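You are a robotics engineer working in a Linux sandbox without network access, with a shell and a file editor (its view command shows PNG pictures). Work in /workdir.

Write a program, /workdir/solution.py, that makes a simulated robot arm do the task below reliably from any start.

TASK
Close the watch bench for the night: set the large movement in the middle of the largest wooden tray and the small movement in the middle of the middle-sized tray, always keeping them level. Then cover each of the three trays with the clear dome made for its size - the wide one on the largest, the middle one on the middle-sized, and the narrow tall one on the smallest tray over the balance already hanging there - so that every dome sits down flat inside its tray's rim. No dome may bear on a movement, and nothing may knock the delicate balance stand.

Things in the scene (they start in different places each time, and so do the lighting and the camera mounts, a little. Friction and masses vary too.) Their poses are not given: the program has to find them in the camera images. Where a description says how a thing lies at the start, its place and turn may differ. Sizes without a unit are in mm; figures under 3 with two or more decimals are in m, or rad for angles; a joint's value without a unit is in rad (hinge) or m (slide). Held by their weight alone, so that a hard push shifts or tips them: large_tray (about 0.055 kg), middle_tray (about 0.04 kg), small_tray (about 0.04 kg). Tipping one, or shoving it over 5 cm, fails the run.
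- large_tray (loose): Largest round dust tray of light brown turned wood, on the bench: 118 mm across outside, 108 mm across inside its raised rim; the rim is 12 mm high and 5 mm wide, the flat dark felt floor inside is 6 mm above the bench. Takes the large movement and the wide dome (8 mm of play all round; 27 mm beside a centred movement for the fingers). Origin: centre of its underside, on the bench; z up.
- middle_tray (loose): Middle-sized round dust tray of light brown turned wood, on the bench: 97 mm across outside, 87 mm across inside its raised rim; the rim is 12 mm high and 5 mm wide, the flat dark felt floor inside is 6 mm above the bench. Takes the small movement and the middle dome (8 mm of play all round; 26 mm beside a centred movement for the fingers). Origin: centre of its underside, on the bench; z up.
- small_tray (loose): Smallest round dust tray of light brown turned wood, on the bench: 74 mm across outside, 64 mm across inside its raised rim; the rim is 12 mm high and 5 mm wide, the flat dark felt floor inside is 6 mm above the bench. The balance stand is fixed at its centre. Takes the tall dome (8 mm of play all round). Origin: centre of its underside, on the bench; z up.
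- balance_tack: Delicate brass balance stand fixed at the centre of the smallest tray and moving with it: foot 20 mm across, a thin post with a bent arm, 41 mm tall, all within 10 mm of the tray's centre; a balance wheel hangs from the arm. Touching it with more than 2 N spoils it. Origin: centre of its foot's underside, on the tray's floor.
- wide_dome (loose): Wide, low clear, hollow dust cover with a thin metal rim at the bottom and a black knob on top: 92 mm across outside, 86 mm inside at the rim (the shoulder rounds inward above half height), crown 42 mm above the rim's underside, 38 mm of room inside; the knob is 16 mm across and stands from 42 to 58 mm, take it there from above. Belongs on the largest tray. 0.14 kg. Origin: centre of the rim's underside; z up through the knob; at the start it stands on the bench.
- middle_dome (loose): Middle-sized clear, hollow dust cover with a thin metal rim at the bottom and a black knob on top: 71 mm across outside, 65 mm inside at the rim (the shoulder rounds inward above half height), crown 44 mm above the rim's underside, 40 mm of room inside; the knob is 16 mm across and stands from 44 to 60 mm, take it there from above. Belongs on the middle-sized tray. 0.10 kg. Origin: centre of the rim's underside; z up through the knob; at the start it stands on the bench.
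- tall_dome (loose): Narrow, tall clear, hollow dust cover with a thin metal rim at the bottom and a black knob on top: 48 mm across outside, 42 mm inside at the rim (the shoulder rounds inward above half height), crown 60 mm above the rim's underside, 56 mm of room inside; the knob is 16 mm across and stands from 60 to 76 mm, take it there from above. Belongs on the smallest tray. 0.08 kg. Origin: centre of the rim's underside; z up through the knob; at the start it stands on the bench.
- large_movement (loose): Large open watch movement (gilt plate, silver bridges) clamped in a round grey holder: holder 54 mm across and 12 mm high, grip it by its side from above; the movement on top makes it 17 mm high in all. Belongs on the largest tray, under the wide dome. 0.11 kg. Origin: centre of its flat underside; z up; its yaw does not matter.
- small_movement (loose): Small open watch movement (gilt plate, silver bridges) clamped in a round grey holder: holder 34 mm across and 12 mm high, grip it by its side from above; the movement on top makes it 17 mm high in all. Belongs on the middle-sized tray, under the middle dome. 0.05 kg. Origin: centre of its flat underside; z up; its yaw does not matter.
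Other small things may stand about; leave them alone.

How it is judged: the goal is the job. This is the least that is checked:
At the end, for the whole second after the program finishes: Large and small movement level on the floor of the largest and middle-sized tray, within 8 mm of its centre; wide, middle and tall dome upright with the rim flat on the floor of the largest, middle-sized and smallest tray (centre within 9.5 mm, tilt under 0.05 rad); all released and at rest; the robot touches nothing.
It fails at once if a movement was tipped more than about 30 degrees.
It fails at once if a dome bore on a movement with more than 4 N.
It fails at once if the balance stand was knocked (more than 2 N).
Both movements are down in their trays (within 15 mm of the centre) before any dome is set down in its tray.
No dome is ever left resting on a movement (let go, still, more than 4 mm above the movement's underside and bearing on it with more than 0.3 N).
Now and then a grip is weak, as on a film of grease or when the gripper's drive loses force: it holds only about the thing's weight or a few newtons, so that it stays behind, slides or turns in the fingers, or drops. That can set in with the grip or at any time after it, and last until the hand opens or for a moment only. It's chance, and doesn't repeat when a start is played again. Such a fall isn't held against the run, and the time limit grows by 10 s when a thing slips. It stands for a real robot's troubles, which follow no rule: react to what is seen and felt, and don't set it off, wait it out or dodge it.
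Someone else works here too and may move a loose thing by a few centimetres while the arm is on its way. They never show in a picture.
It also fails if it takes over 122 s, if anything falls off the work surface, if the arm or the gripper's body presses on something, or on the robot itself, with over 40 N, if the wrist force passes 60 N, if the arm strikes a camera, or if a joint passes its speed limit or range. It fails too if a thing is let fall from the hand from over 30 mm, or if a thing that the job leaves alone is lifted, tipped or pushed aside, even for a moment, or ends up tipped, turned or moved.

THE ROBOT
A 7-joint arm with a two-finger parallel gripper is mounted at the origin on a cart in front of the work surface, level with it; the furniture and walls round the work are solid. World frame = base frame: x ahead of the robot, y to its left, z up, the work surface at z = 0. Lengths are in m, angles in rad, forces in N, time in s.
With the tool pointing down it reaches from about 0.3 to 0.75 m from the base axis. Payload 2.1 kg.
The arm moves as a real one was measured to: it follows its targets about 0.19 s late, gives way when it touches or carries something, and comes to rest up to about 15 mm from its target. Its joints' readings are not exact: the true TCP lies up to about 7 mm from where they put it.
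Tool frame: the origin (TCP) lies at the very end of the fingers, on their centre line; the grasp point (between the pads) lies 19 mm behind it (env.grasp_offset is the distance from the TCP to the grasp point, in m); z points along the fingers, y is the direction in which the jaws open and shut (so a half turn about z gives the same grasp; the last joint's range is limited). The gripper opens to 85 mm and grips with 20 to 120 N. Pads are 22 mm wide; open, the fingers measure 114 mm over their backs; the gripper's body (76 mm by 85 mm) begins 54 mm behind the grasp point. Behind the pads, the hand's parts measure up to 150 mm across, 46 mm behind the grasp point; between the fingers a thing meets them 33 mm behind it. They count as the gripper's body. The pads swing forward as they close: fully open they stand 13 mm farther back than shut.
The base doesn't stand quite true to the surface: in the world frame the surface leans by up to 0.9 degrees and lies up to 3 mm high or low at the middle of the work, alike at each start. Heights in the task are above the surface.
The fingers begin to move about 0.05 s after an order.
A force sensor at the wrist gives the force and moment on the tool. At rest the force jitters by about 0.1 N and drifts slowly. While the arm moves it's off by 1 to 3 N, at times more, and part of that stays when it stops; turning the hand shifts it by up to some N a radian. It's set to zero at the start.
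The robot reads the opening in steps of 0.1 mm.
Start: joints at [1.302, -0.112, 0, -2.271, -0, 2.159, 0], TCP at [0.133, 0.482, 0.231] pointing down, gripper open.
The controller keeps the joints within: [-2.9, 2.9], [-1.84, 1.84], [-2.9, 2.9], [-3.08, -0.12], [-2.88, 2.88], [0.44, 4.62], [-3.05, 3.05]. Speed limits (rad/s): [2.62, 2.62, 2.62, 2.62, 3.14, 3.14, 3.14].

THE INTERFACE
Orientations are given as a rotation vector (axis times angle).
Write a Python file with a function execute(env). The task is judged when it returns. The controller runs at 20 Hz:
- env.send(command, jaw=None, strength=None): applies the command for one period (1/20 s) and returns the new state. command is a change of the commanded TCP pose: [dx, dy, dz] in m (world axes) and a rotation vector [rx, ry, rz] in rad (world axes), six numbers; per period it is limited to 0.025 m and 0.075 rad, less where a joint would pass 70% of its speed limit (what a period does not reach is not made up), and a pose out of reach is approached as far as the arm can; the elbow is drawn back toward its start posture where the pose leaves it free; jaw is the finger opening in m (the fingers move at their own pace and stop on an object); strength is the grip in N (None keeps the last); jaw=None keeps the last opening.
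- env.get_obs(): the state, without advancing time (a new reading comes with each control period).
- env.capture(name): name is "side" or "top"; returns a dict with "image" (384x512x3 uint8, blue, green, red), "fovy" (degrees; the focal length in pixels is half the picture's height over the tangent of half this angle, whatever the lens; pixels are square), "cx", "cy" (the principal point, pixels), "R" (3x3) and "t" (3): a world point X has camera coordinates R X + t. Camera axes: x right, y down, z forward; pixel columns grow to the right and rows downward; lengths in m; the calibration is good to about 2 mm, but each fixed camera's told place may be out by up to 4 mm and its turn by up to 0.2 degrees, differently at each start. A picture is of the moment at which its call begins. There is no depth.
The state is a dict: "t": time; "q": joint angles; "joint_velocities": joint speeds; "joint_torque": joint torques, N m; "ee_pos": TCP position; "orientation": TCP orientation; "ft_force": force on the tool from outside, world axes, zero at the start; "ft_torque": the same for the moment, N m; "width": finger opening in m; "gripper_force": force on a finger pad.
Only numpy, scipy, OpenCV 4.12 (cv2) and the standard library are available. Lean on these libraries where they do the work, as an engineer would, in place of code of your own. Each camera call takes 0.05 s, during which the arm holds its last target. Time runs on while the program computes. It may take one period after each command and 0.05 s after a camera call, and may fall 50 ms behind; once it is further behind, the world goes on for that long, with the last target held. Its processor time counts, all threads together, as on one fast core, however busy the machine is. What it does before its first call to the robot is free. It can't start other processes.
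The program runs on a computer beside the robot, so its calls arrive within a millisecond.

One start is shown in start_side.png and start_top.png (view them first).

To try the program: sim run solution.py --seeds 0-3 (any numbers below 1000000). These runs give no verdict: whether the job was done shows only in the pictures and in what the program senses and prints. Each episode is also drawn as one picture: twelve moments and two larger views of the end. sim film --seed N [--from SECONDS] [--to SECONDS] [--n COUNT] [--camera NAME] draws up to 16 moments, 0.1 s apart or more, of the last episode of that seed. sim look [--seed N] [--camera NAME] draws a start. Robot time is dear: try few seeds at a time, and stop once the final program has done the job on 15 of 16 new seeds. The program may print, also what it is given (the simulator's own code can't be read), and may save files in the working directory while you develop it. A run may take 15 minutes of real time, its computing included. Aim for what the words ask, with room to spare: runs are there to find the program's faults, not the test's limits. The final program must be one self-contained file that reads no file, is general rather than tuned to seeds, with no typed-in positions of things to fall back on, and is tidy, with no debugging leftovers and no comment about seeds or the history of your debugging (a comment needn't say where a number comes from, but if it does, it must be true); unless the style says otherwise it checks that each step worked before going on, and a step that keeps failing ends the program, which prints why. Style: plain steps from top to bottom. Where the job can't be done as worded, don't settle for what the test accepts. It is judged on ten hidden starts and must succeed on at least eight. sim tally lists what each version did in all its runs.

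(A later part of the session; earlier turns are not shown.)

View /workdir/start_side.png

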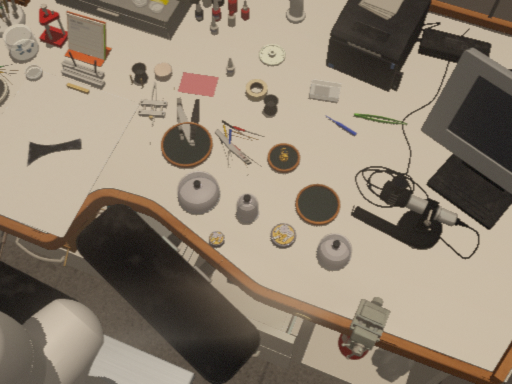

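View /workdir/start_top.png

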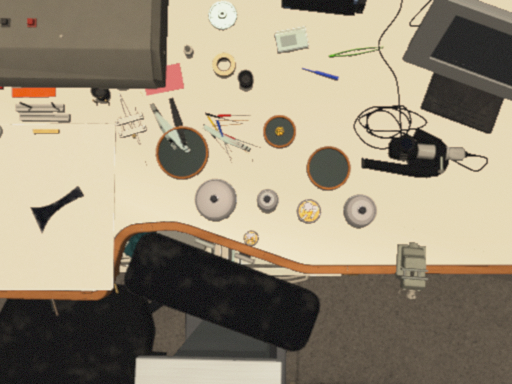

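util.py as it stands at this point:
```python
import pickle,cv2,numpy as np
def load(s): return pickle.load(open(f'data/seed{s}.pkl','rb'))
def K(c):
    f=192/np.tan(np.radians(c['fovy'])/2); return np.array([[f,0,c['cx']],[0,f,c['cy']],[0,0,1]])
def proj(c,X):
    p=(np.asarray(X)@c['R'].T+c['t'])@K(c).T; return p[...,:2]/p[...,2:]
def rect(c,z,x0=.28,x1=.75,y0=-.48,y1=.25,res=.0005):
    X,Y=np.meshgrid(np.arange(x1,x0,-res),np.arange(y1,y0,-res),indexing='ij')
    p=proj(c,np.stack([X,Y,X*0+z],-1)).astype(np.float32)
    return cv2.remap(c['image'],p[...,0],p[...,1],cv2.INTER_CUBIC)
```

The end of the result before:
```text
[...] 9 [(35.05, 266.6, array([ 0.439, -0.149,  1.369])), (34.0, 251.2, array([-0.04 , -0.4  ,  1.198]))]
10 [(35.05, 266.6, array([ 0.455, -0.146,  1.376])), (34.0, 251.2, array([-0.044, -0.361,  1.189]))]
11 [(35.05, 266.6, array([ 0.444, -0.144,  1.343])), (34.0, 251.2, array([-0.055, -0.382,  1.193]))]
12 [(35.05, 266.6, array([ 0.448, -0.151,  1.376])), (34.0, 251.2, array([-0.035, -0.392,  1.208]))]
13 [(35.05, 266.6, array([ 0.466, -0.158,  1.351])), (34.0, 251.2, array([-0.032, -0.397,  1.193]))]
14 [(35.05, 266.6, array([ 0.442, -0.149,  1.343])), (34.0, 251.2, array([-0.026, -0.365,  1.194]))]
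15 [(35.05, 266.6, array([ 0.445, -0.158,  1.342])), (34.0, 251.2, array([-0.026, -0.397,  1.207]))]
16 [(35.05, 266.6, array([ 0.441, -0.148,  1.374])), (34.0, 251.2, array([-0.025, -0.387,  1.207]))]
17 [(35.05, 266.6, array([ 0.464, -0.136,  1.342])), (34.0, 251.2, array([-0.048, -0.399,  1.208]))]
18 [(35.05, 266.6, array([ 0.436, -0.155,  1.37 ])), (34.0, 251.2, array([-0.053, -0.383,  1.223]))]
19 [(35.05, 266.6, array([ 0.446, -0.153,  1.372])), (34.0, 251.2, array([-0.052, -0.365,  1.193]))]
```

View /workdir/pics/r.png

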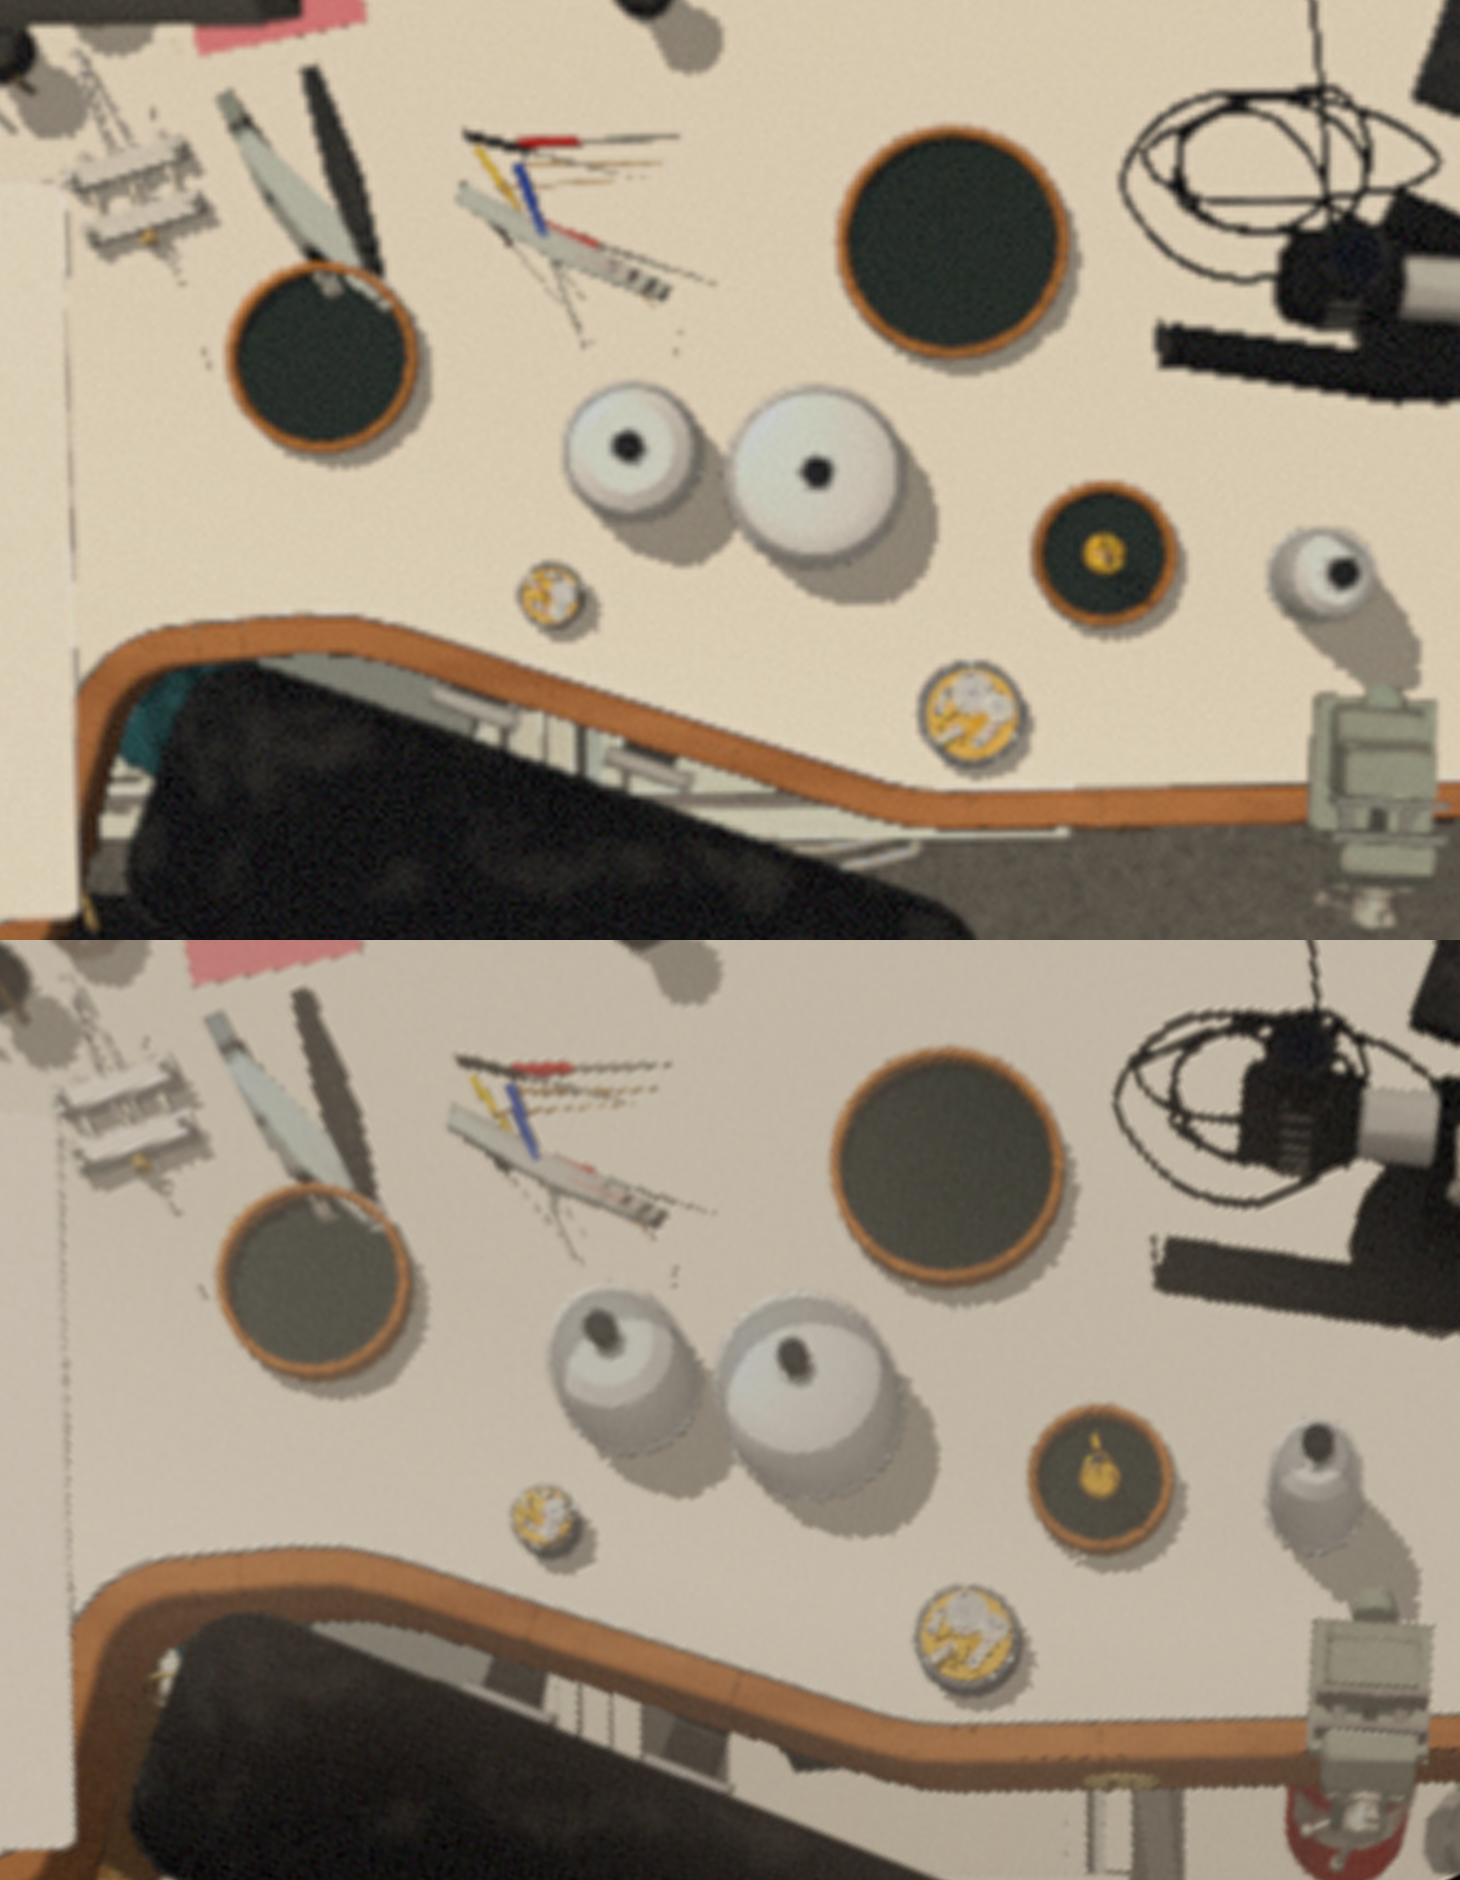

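```bash
cd /workdir; cat > probe2.py <<'E'
import pickle, numpy as np
from scipy.spatial.transform import Rotation as Ro
def execute(env):
    log=[];pics=[]
    o=env.get_obs()
    S={'p':o['ee_pos'].copy(),'R':Ro.from_rotvec(o['orientation']),'o':o}
    def step(p,R,**k):
        d=p-S['p'];r=(R*S['R'].inv()).as_rotvec()
        S['o']=env.send(np.r_[d,r],**k);S['p']=p.copy();S['R']=R
        log.append(dict(S['o'],cmd=p.copy(),cR=R.as_rotvec()))
    def down(yaw): return Ro.from_euler('z',yaw)*Ro.from_euler('x',np.pi)
    def move(p,yaw,T,hold=12,**k):
        p=np.array(p);p0=S['p'].copy();R0=S['R'];r=(down(yaw)*R0.inv()).as_rotvec();n=int(T*20)
        for i in range(1,n+1):
            s=i/n;s=s*s*(3-2*s);step(p0+s*(p-p0),Ro.from_rotvec(s*r)*R0,**k)
        for i in range(hold):step(p,S['R'],**k)
        o=S['o'];print(round(o['t'],2),p,((o['ee_pos']-p)*1e3).round(1),(Ro.from_rotvec(o['orientation'])*S['R'].inv()).as_rotvec().round(4),o['ft_force'].round(2),round(o['width'],4))
    def snap(n): pics.append((n,env.get_obs(),env.capture('top'),env.capture('side')))
    snap('start')
    move([.40,.15,.18],.6,1.8,0)
    move([.456,-.024,.12],.6,1.2);snap('mov120')
    move([.456,-.024,.06],.6,.7);snap('mov60')
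    move([.456,-.024,.025],.6,.7);snap('mov25')
    f0=S['o']['ft_force'][2]
    move([.456,-.024,.025],.6,.1,8,jaw=.06)
    for i in range(80):
        step(S['p']-[0,0,.001],S['R'])
        if S['o']['ft_force'][2]-f0>6:break
    move(S['p'],.6,.1);snap('touch')
    move([.456,-.024,.12],.6,1.,0)
    move([.529,-.064,.12],.6,.8);snap('dome120')
    move([.529,-.064,.075],.6,.6);snap('dome75')
    move([.529,-.064,.048],.6,.6);snap('dome48')
    move([.529,-.064,.048],.6,.1,20,jaw=0.,strength=40);snap('grip')
    move([.529,-.064,.12],.6,.8);snap('lift')
    move([.575,.091,.12],.6,1.2);snap('tray120')
    move([.575,.091,.08],.6,.6);snap('tray80')
    f0=S['o']['ft_force'][2]
    for i in range(80):
        step(S['p']-[0,0,.001],S['R'])
        if S['o']['ft_force'][2]-f0>5:break
    move(S['p'],.6,.1);snap('set')
    move(S['p'],.6,.1,10,jaw=.04)
    move([.575,.091,.14],.6,.8);snap('up')
    move([.40,-.24,.14],.2,1.5);snap('far')
    move([.40,-.24,.06],.2,.8,jaw=0.);snap('shut')
    move([.40,-.24,.06],1.77,1.5);snap('shut90')
    pickle.dump((log,pics),open('/workdir/data/probe2.pkl','wb'))
E
sim run probe2.py --seeds 11; python3 - <<'E'
from util import *
log,pics=pickle.load(open('data/probe2.pkl','rb'))
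for ci,nm in((2,'top'),(3,'side')):
  ims=[]
  for p in pics[1:]:
    c=p[ci];u,v=proj(c,p[1]['ee_pos'])
    im=cv2.getRectSubPix(c['image'],(120,120),(round(u),round(v)));im=cv2.resize(im,None,fx=4,fy=4,interpolation=cv2.INTER_CUBIC)
    cv2.circle(im,(240,240),2,(0,0,255),-1);cv2.putText(im,p[0],(5,20),0,.7,(255,0,0),2);ims.append(im)
  ims+=[ims[0]*0]*(16-len(ims))
  cv2.imwrite(f'pics/p_{nm}.png',np.vstack([np.hstack(ims[i*4:i*4+4]) for i in range(4)]))
E
ls pics
```

View /workdir/pics/p_side.png

View /workdir/pics/p_top.png

```text
seed 11: ran (32.41 s, 0.11 s of it while the program computed)
  peaks (forces smoothed over 0.04 s; joint_speed as a share of its limit): {'wrist_N': 14.22, 'joint_speed': 0.47}
  printed:
    1.9 [0.4  0.15 0.18] [-14.8   9.2   2.9] [0.0119 0.0145 0.0072] [ 0.29 -0.97 -0.23] 0.0854
    3.7 [ 0.456 -0.024  0.12 ] [-6.4 -1.1 -0. ] [-0.0143  0.0098 -0.0038] [-0.36 -0.01  0.19] 0.0854
    5.1 [ 0.456 -0.024  0.06 ] [-3.6 -1.7 -1.6] [-0.014   0.0155 -0.0049] [-0.31 -0.08  0.23] 0.0854
    6.5 [ 0.456 -0.024  0.025] [-4.2 -1.1 -0.3] [-0.0111  0.0142 -0.0043] [-0.47  0.1   0.28] 0.0854
    7.1 [ 0.456 -0.024  0.025] [-4.1 -0.4 -0.5] [-0.007   0.0139 -0.0055] [-0.47  0.05  0.27] 0.06
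    9.6 [ 0.456 -0.024 -0.011] [-6.2  0.2  7.2] [-0.0006  0.0105 -0.0088] [-6.87  0.54 12.87] 0.06
    10.7 [ 0.456 -0.024  0.12 ] [  6.8   3.1 -21.2] [ 0.0149 -0.0048 -0.0006] [-0.26  0.2   1.08] 0.06
    12.1 [ 0.529 -0.064  0.12 ] [-1.3  3.4 -2.4] [ 0.0063 -0.013  -0.0176] [-0.48  0.17  0.33] 0.06
    13.4 [ 0.529 -0.064  0.075] [-4.6  2.5 -2.2] [ 0.0054  0.0136 -0.0177] [-0.16  0.28  0.2 ] 0.06
    14.7 [ 0.529 -0.064  0.048] [-4.   2.4 -0.7] [ 0.005   0.0131 -0.0179] [-0.23  0.14  0.42] 0.06
    15.9 [ 0.529 -0.064  0.048] [-2.8  1.5 -0.2] [ 0.0057  0.0088 -0.0198] [-0.63 -0.45  2.55] 0.0139
    17.4 [ 0.529 -0.064  0.12 ] [ 3.7  3.1 -6.3] [ 0.0109 -0.007  -0.0177] [-0.34 -0.22 -1.29] 0.0139
    19.3 [0.575 0.091 0.12 ] [-3.6  1.5 -3.9] [ 0.0205 -0.0058  0.0073] [-0.07  0.21 -0.89] 0.0139
    20.6 [0.575 0.091 0.08 ] [-6.9 -0.1 -4.1] [0.014  0.0192 0.0055] [-0.32  0.03 -0.92] 0.0139
    22.9 [0.575 0.091 0.05 ] [-4.2 -0.4  9.3] [0.0087 0.0109 0.0067] [-1.07  0.07  5.27] 0.0139
    23.6 [0.575 0.091 0.05 ] [-3.8 -1.1  4.2] [0.0075 0.0103 0.006 ] [-0.77  0.02  3.84] 0.04
    25.0 [0.575 0.091 0.14 ] [ 4.  -0.5 -2.9] [ 0.0061 -0.0092  0.0077] [-0.47 -0.05 -0.06] 0.04
    27.2 [ 0.4  -0.24  0.14] [ 4.5  1.4 -4.1] [ 0.0159  0.0153 -0.0123] [-0.29 -0.02  0.19] 0.04
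    28.7 [ 0.4  -0.24  0.06] [-3.7  0.9 -1.9] [-0.006   0.0208 -0.004 ] [-0.47  0.4   0.34] 0.0
    30.9 [ 0.4  -0.24  0.06] [-1.9  4.2 -2.5] [ 0.012   0.0111 -0.0331] [ 0.12 -0.12  0.18] 0.0
seed 11 drawn, picture: /workdir/pics/film_21_11.png
1 run
film_21_11.png
look_1.png
look_2.png
m_side0.png
m_side1.png
m_top0.png
m_top1.png
p_side.png
p_top.png
r.png
```

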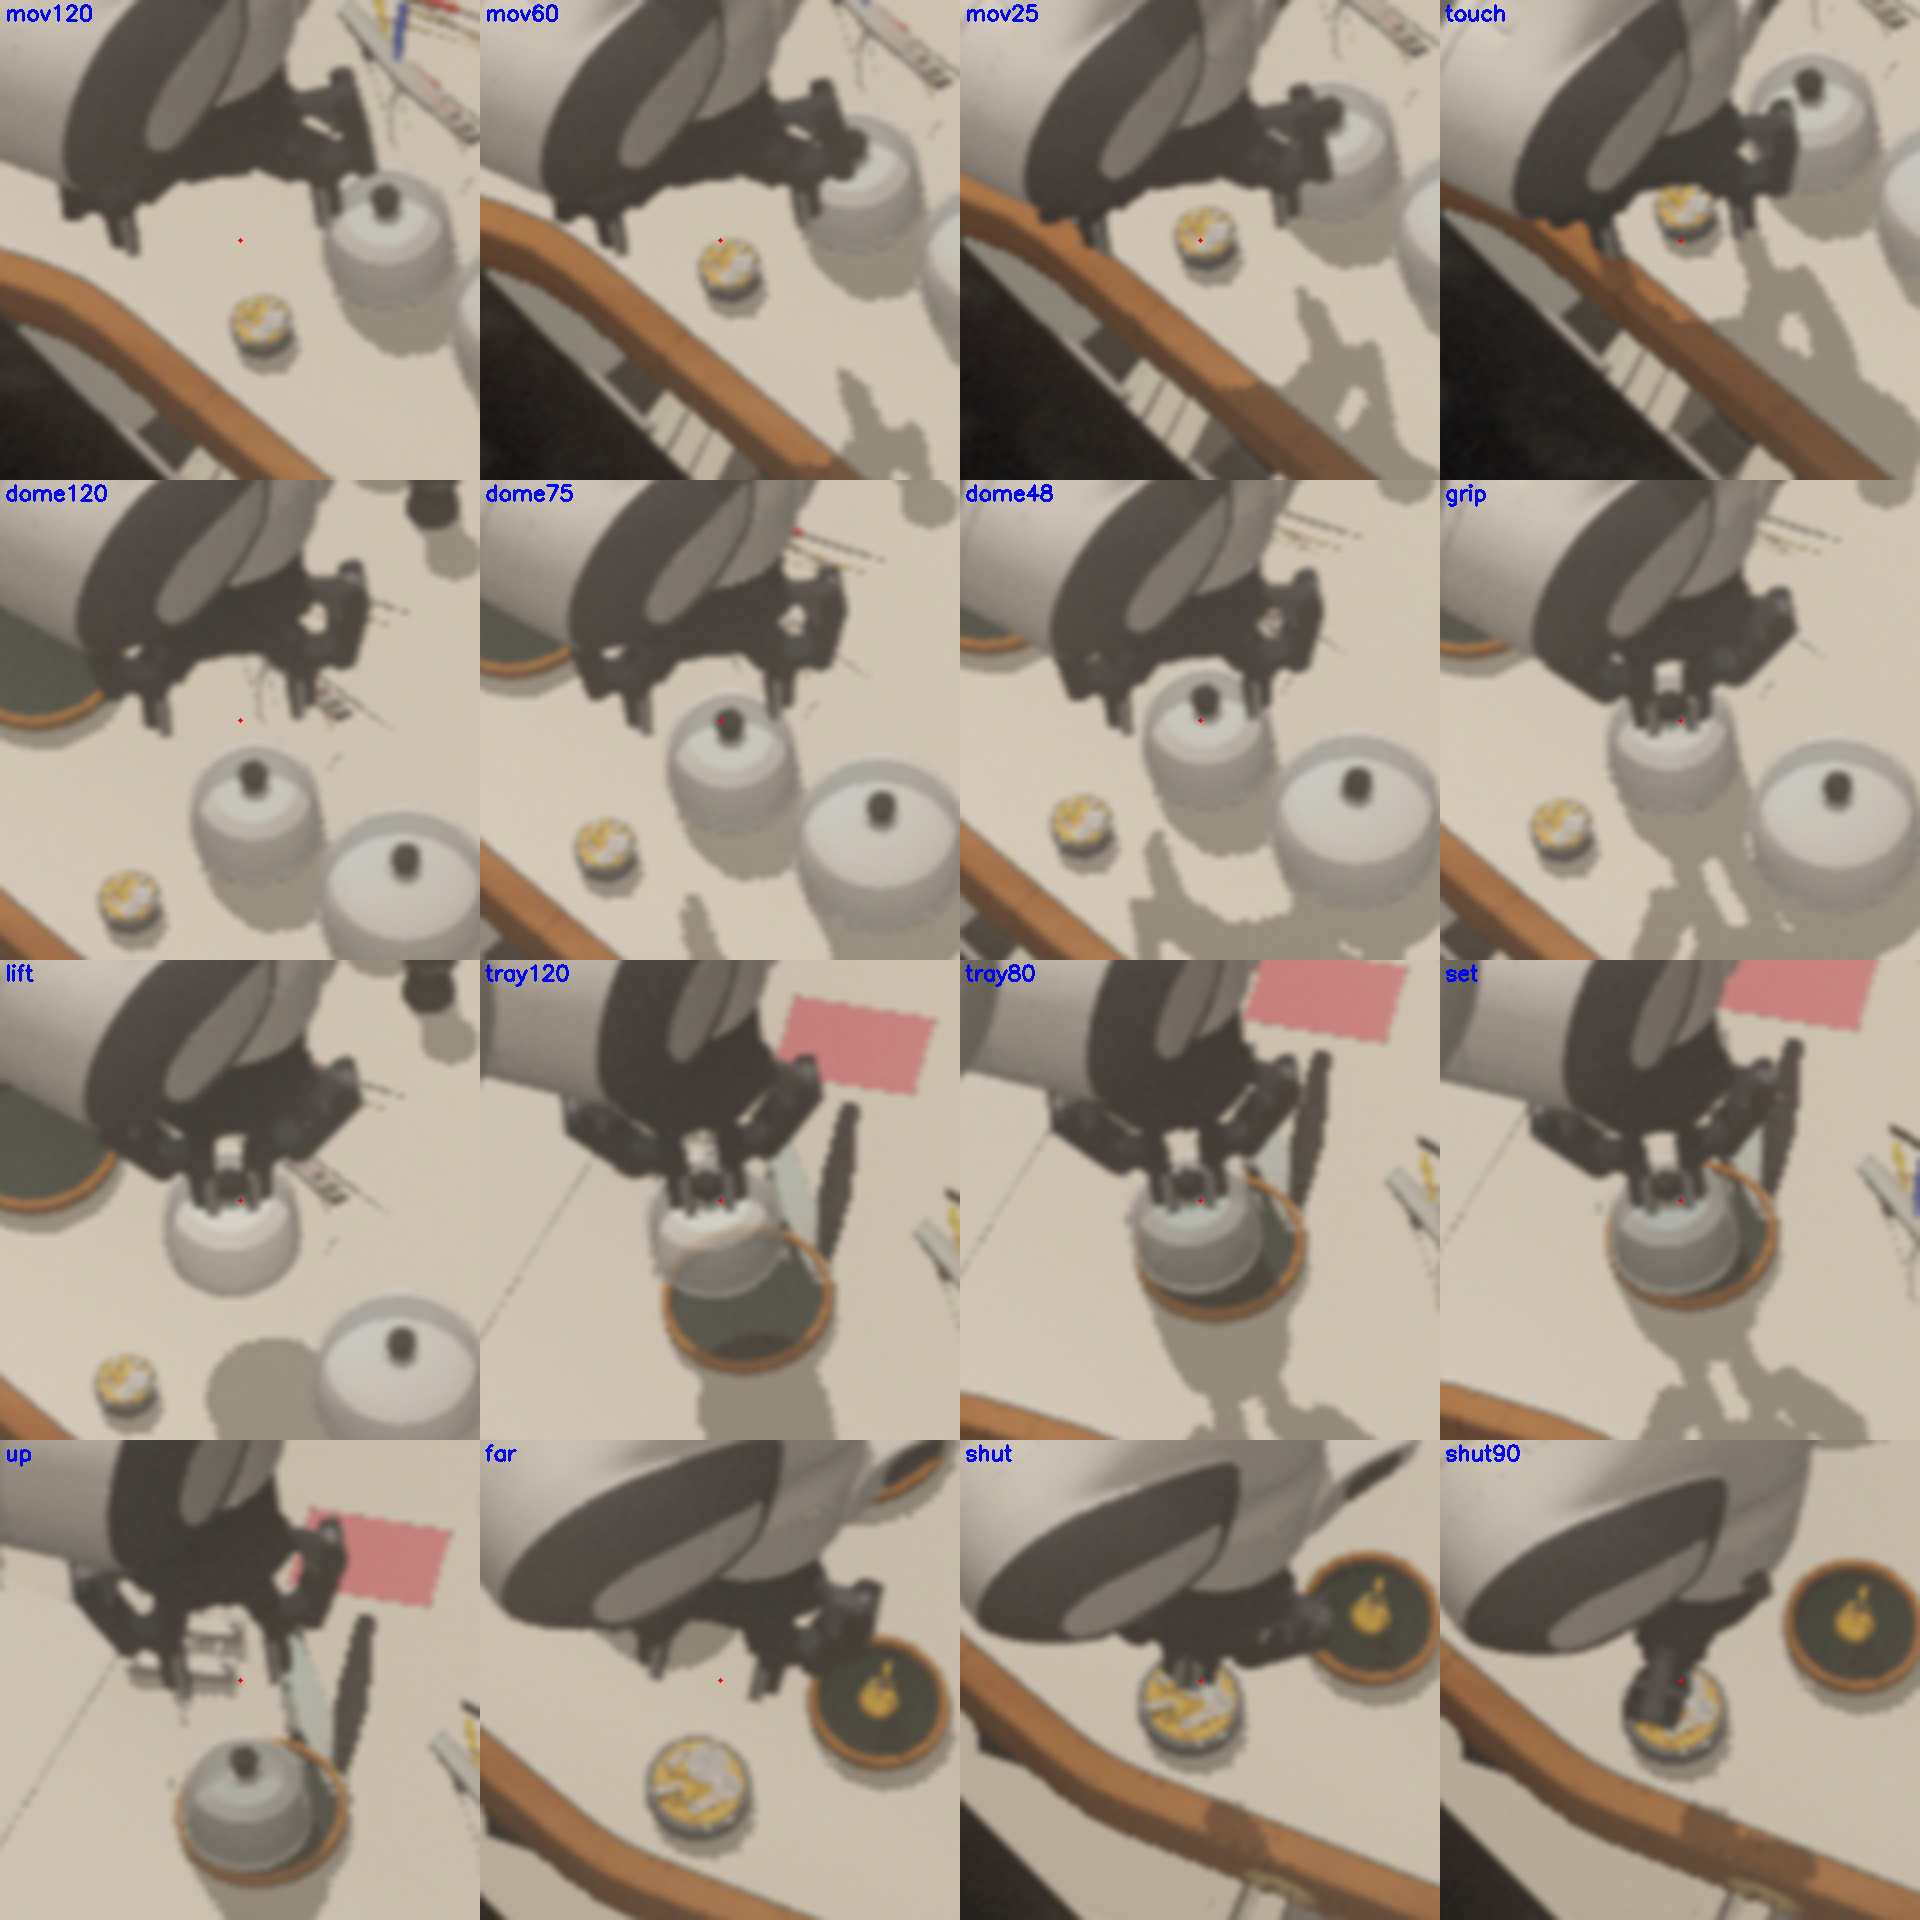

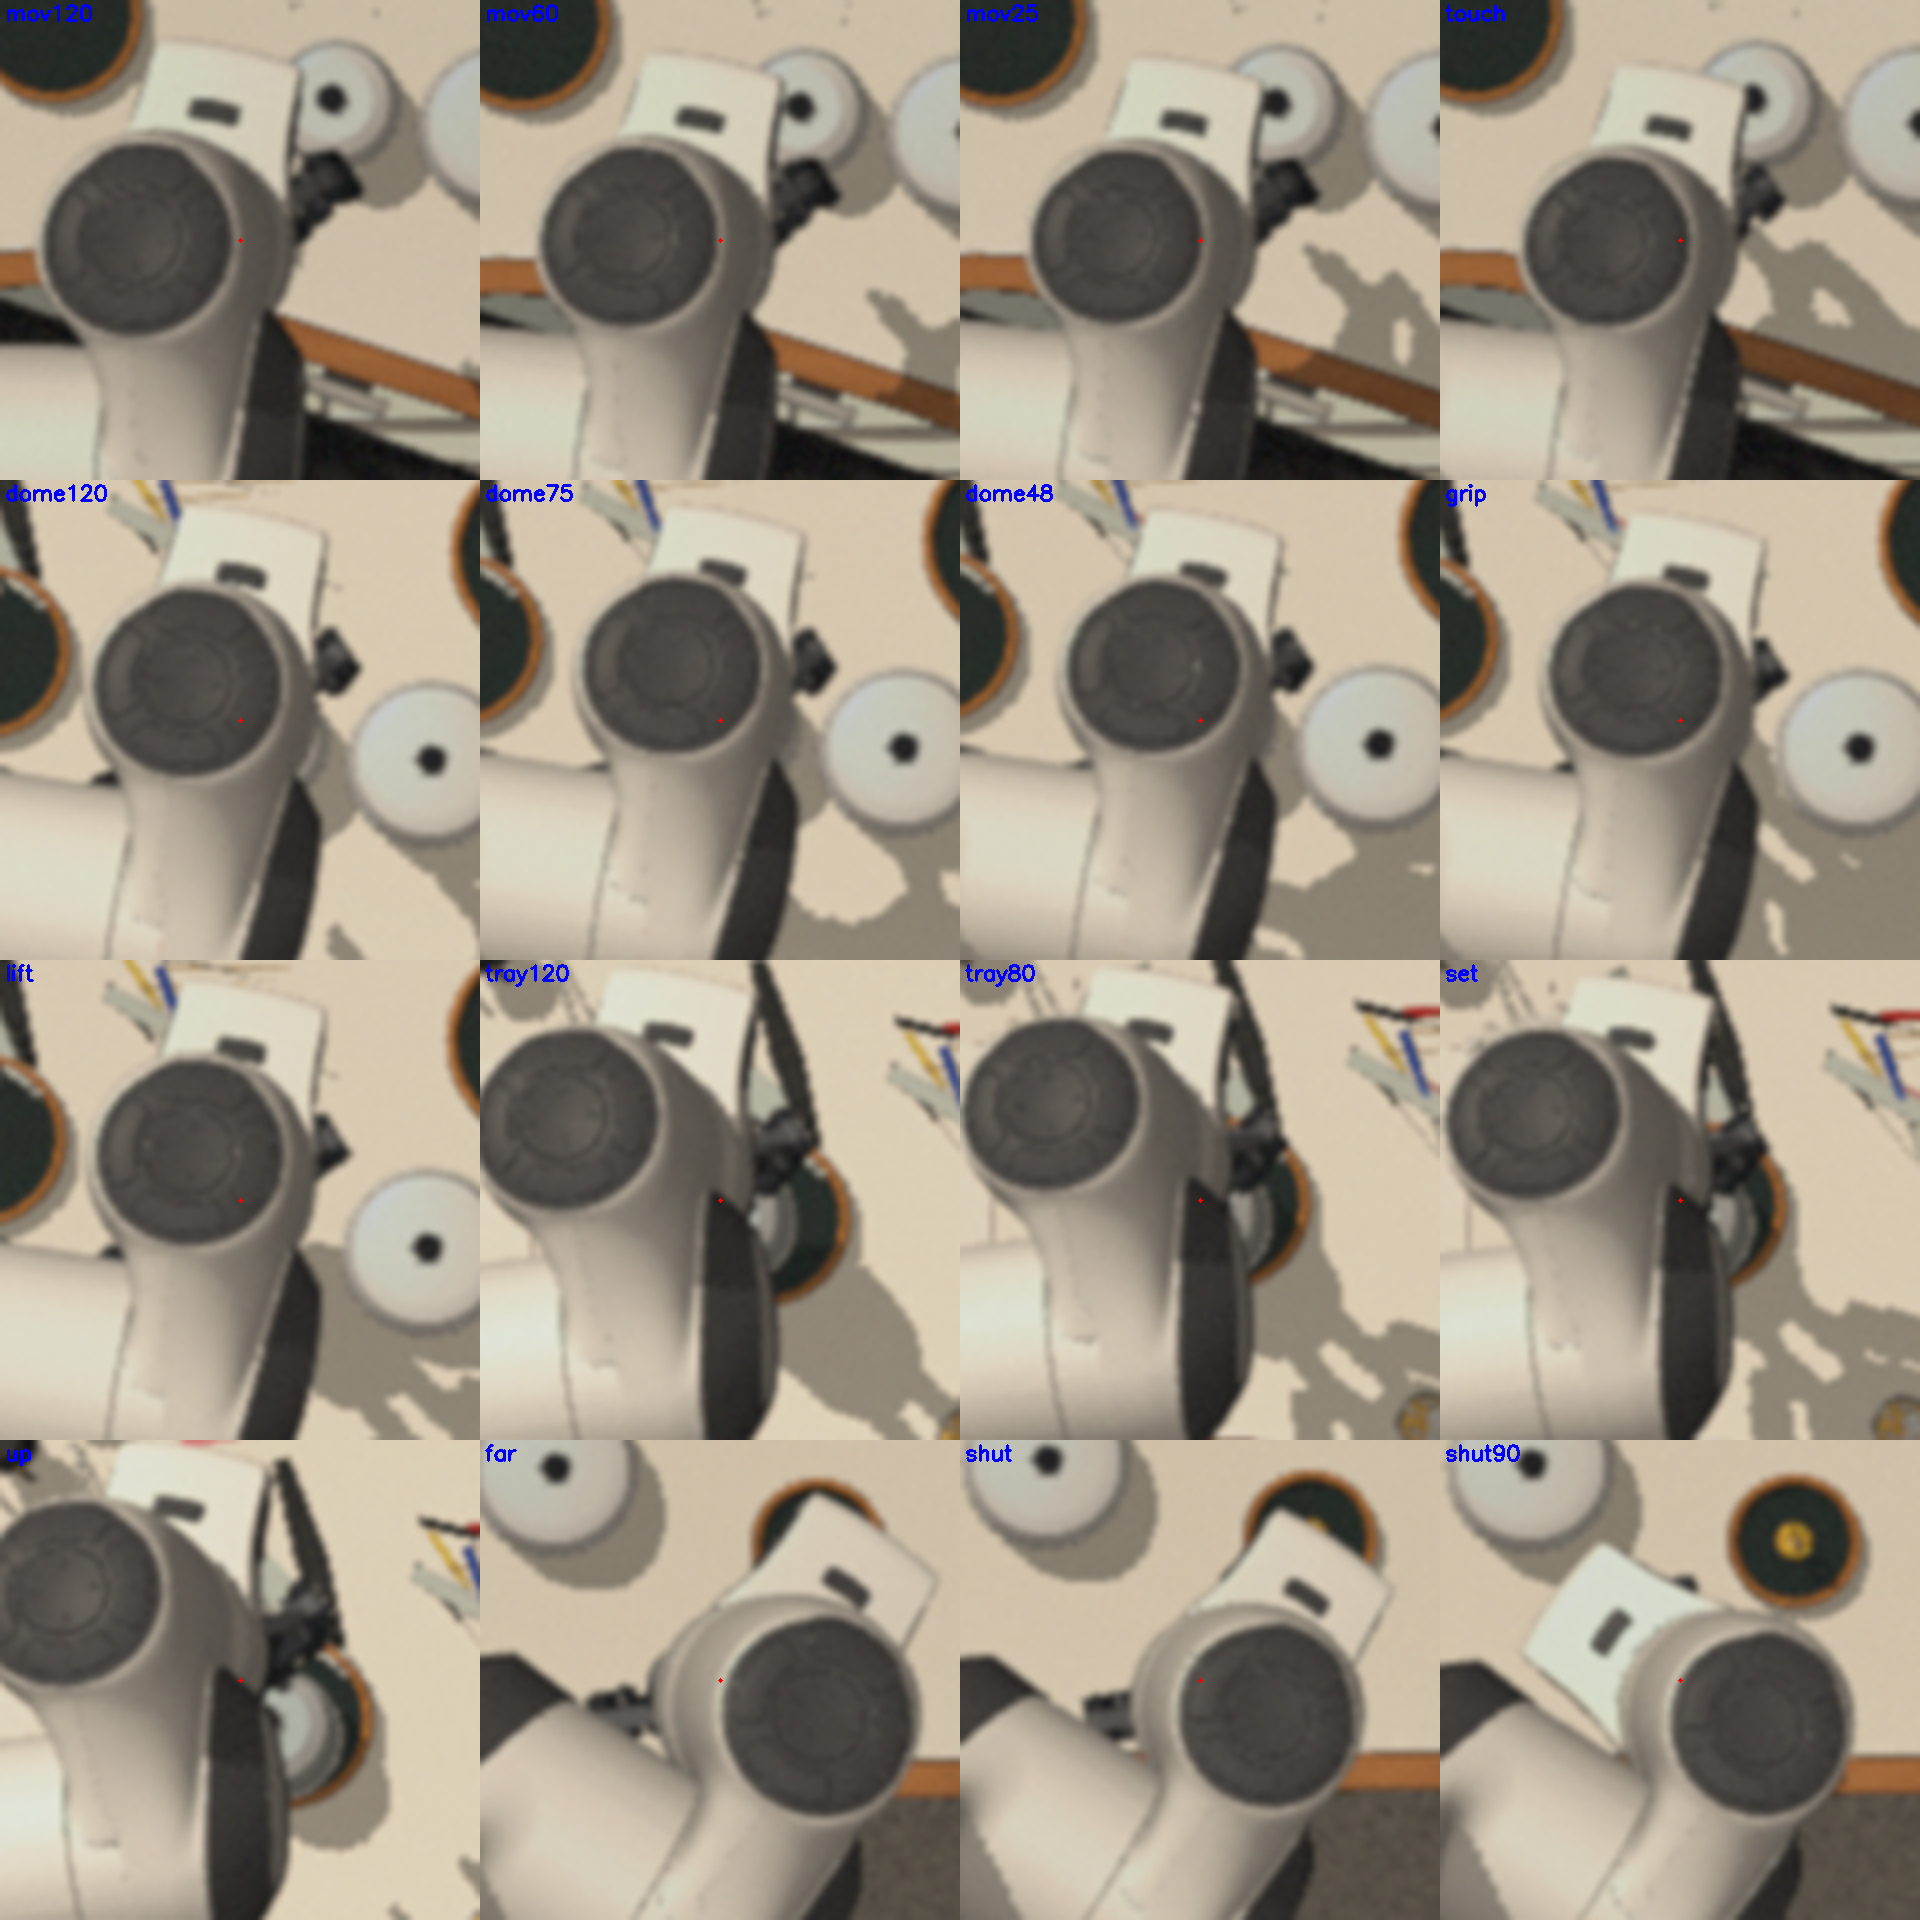

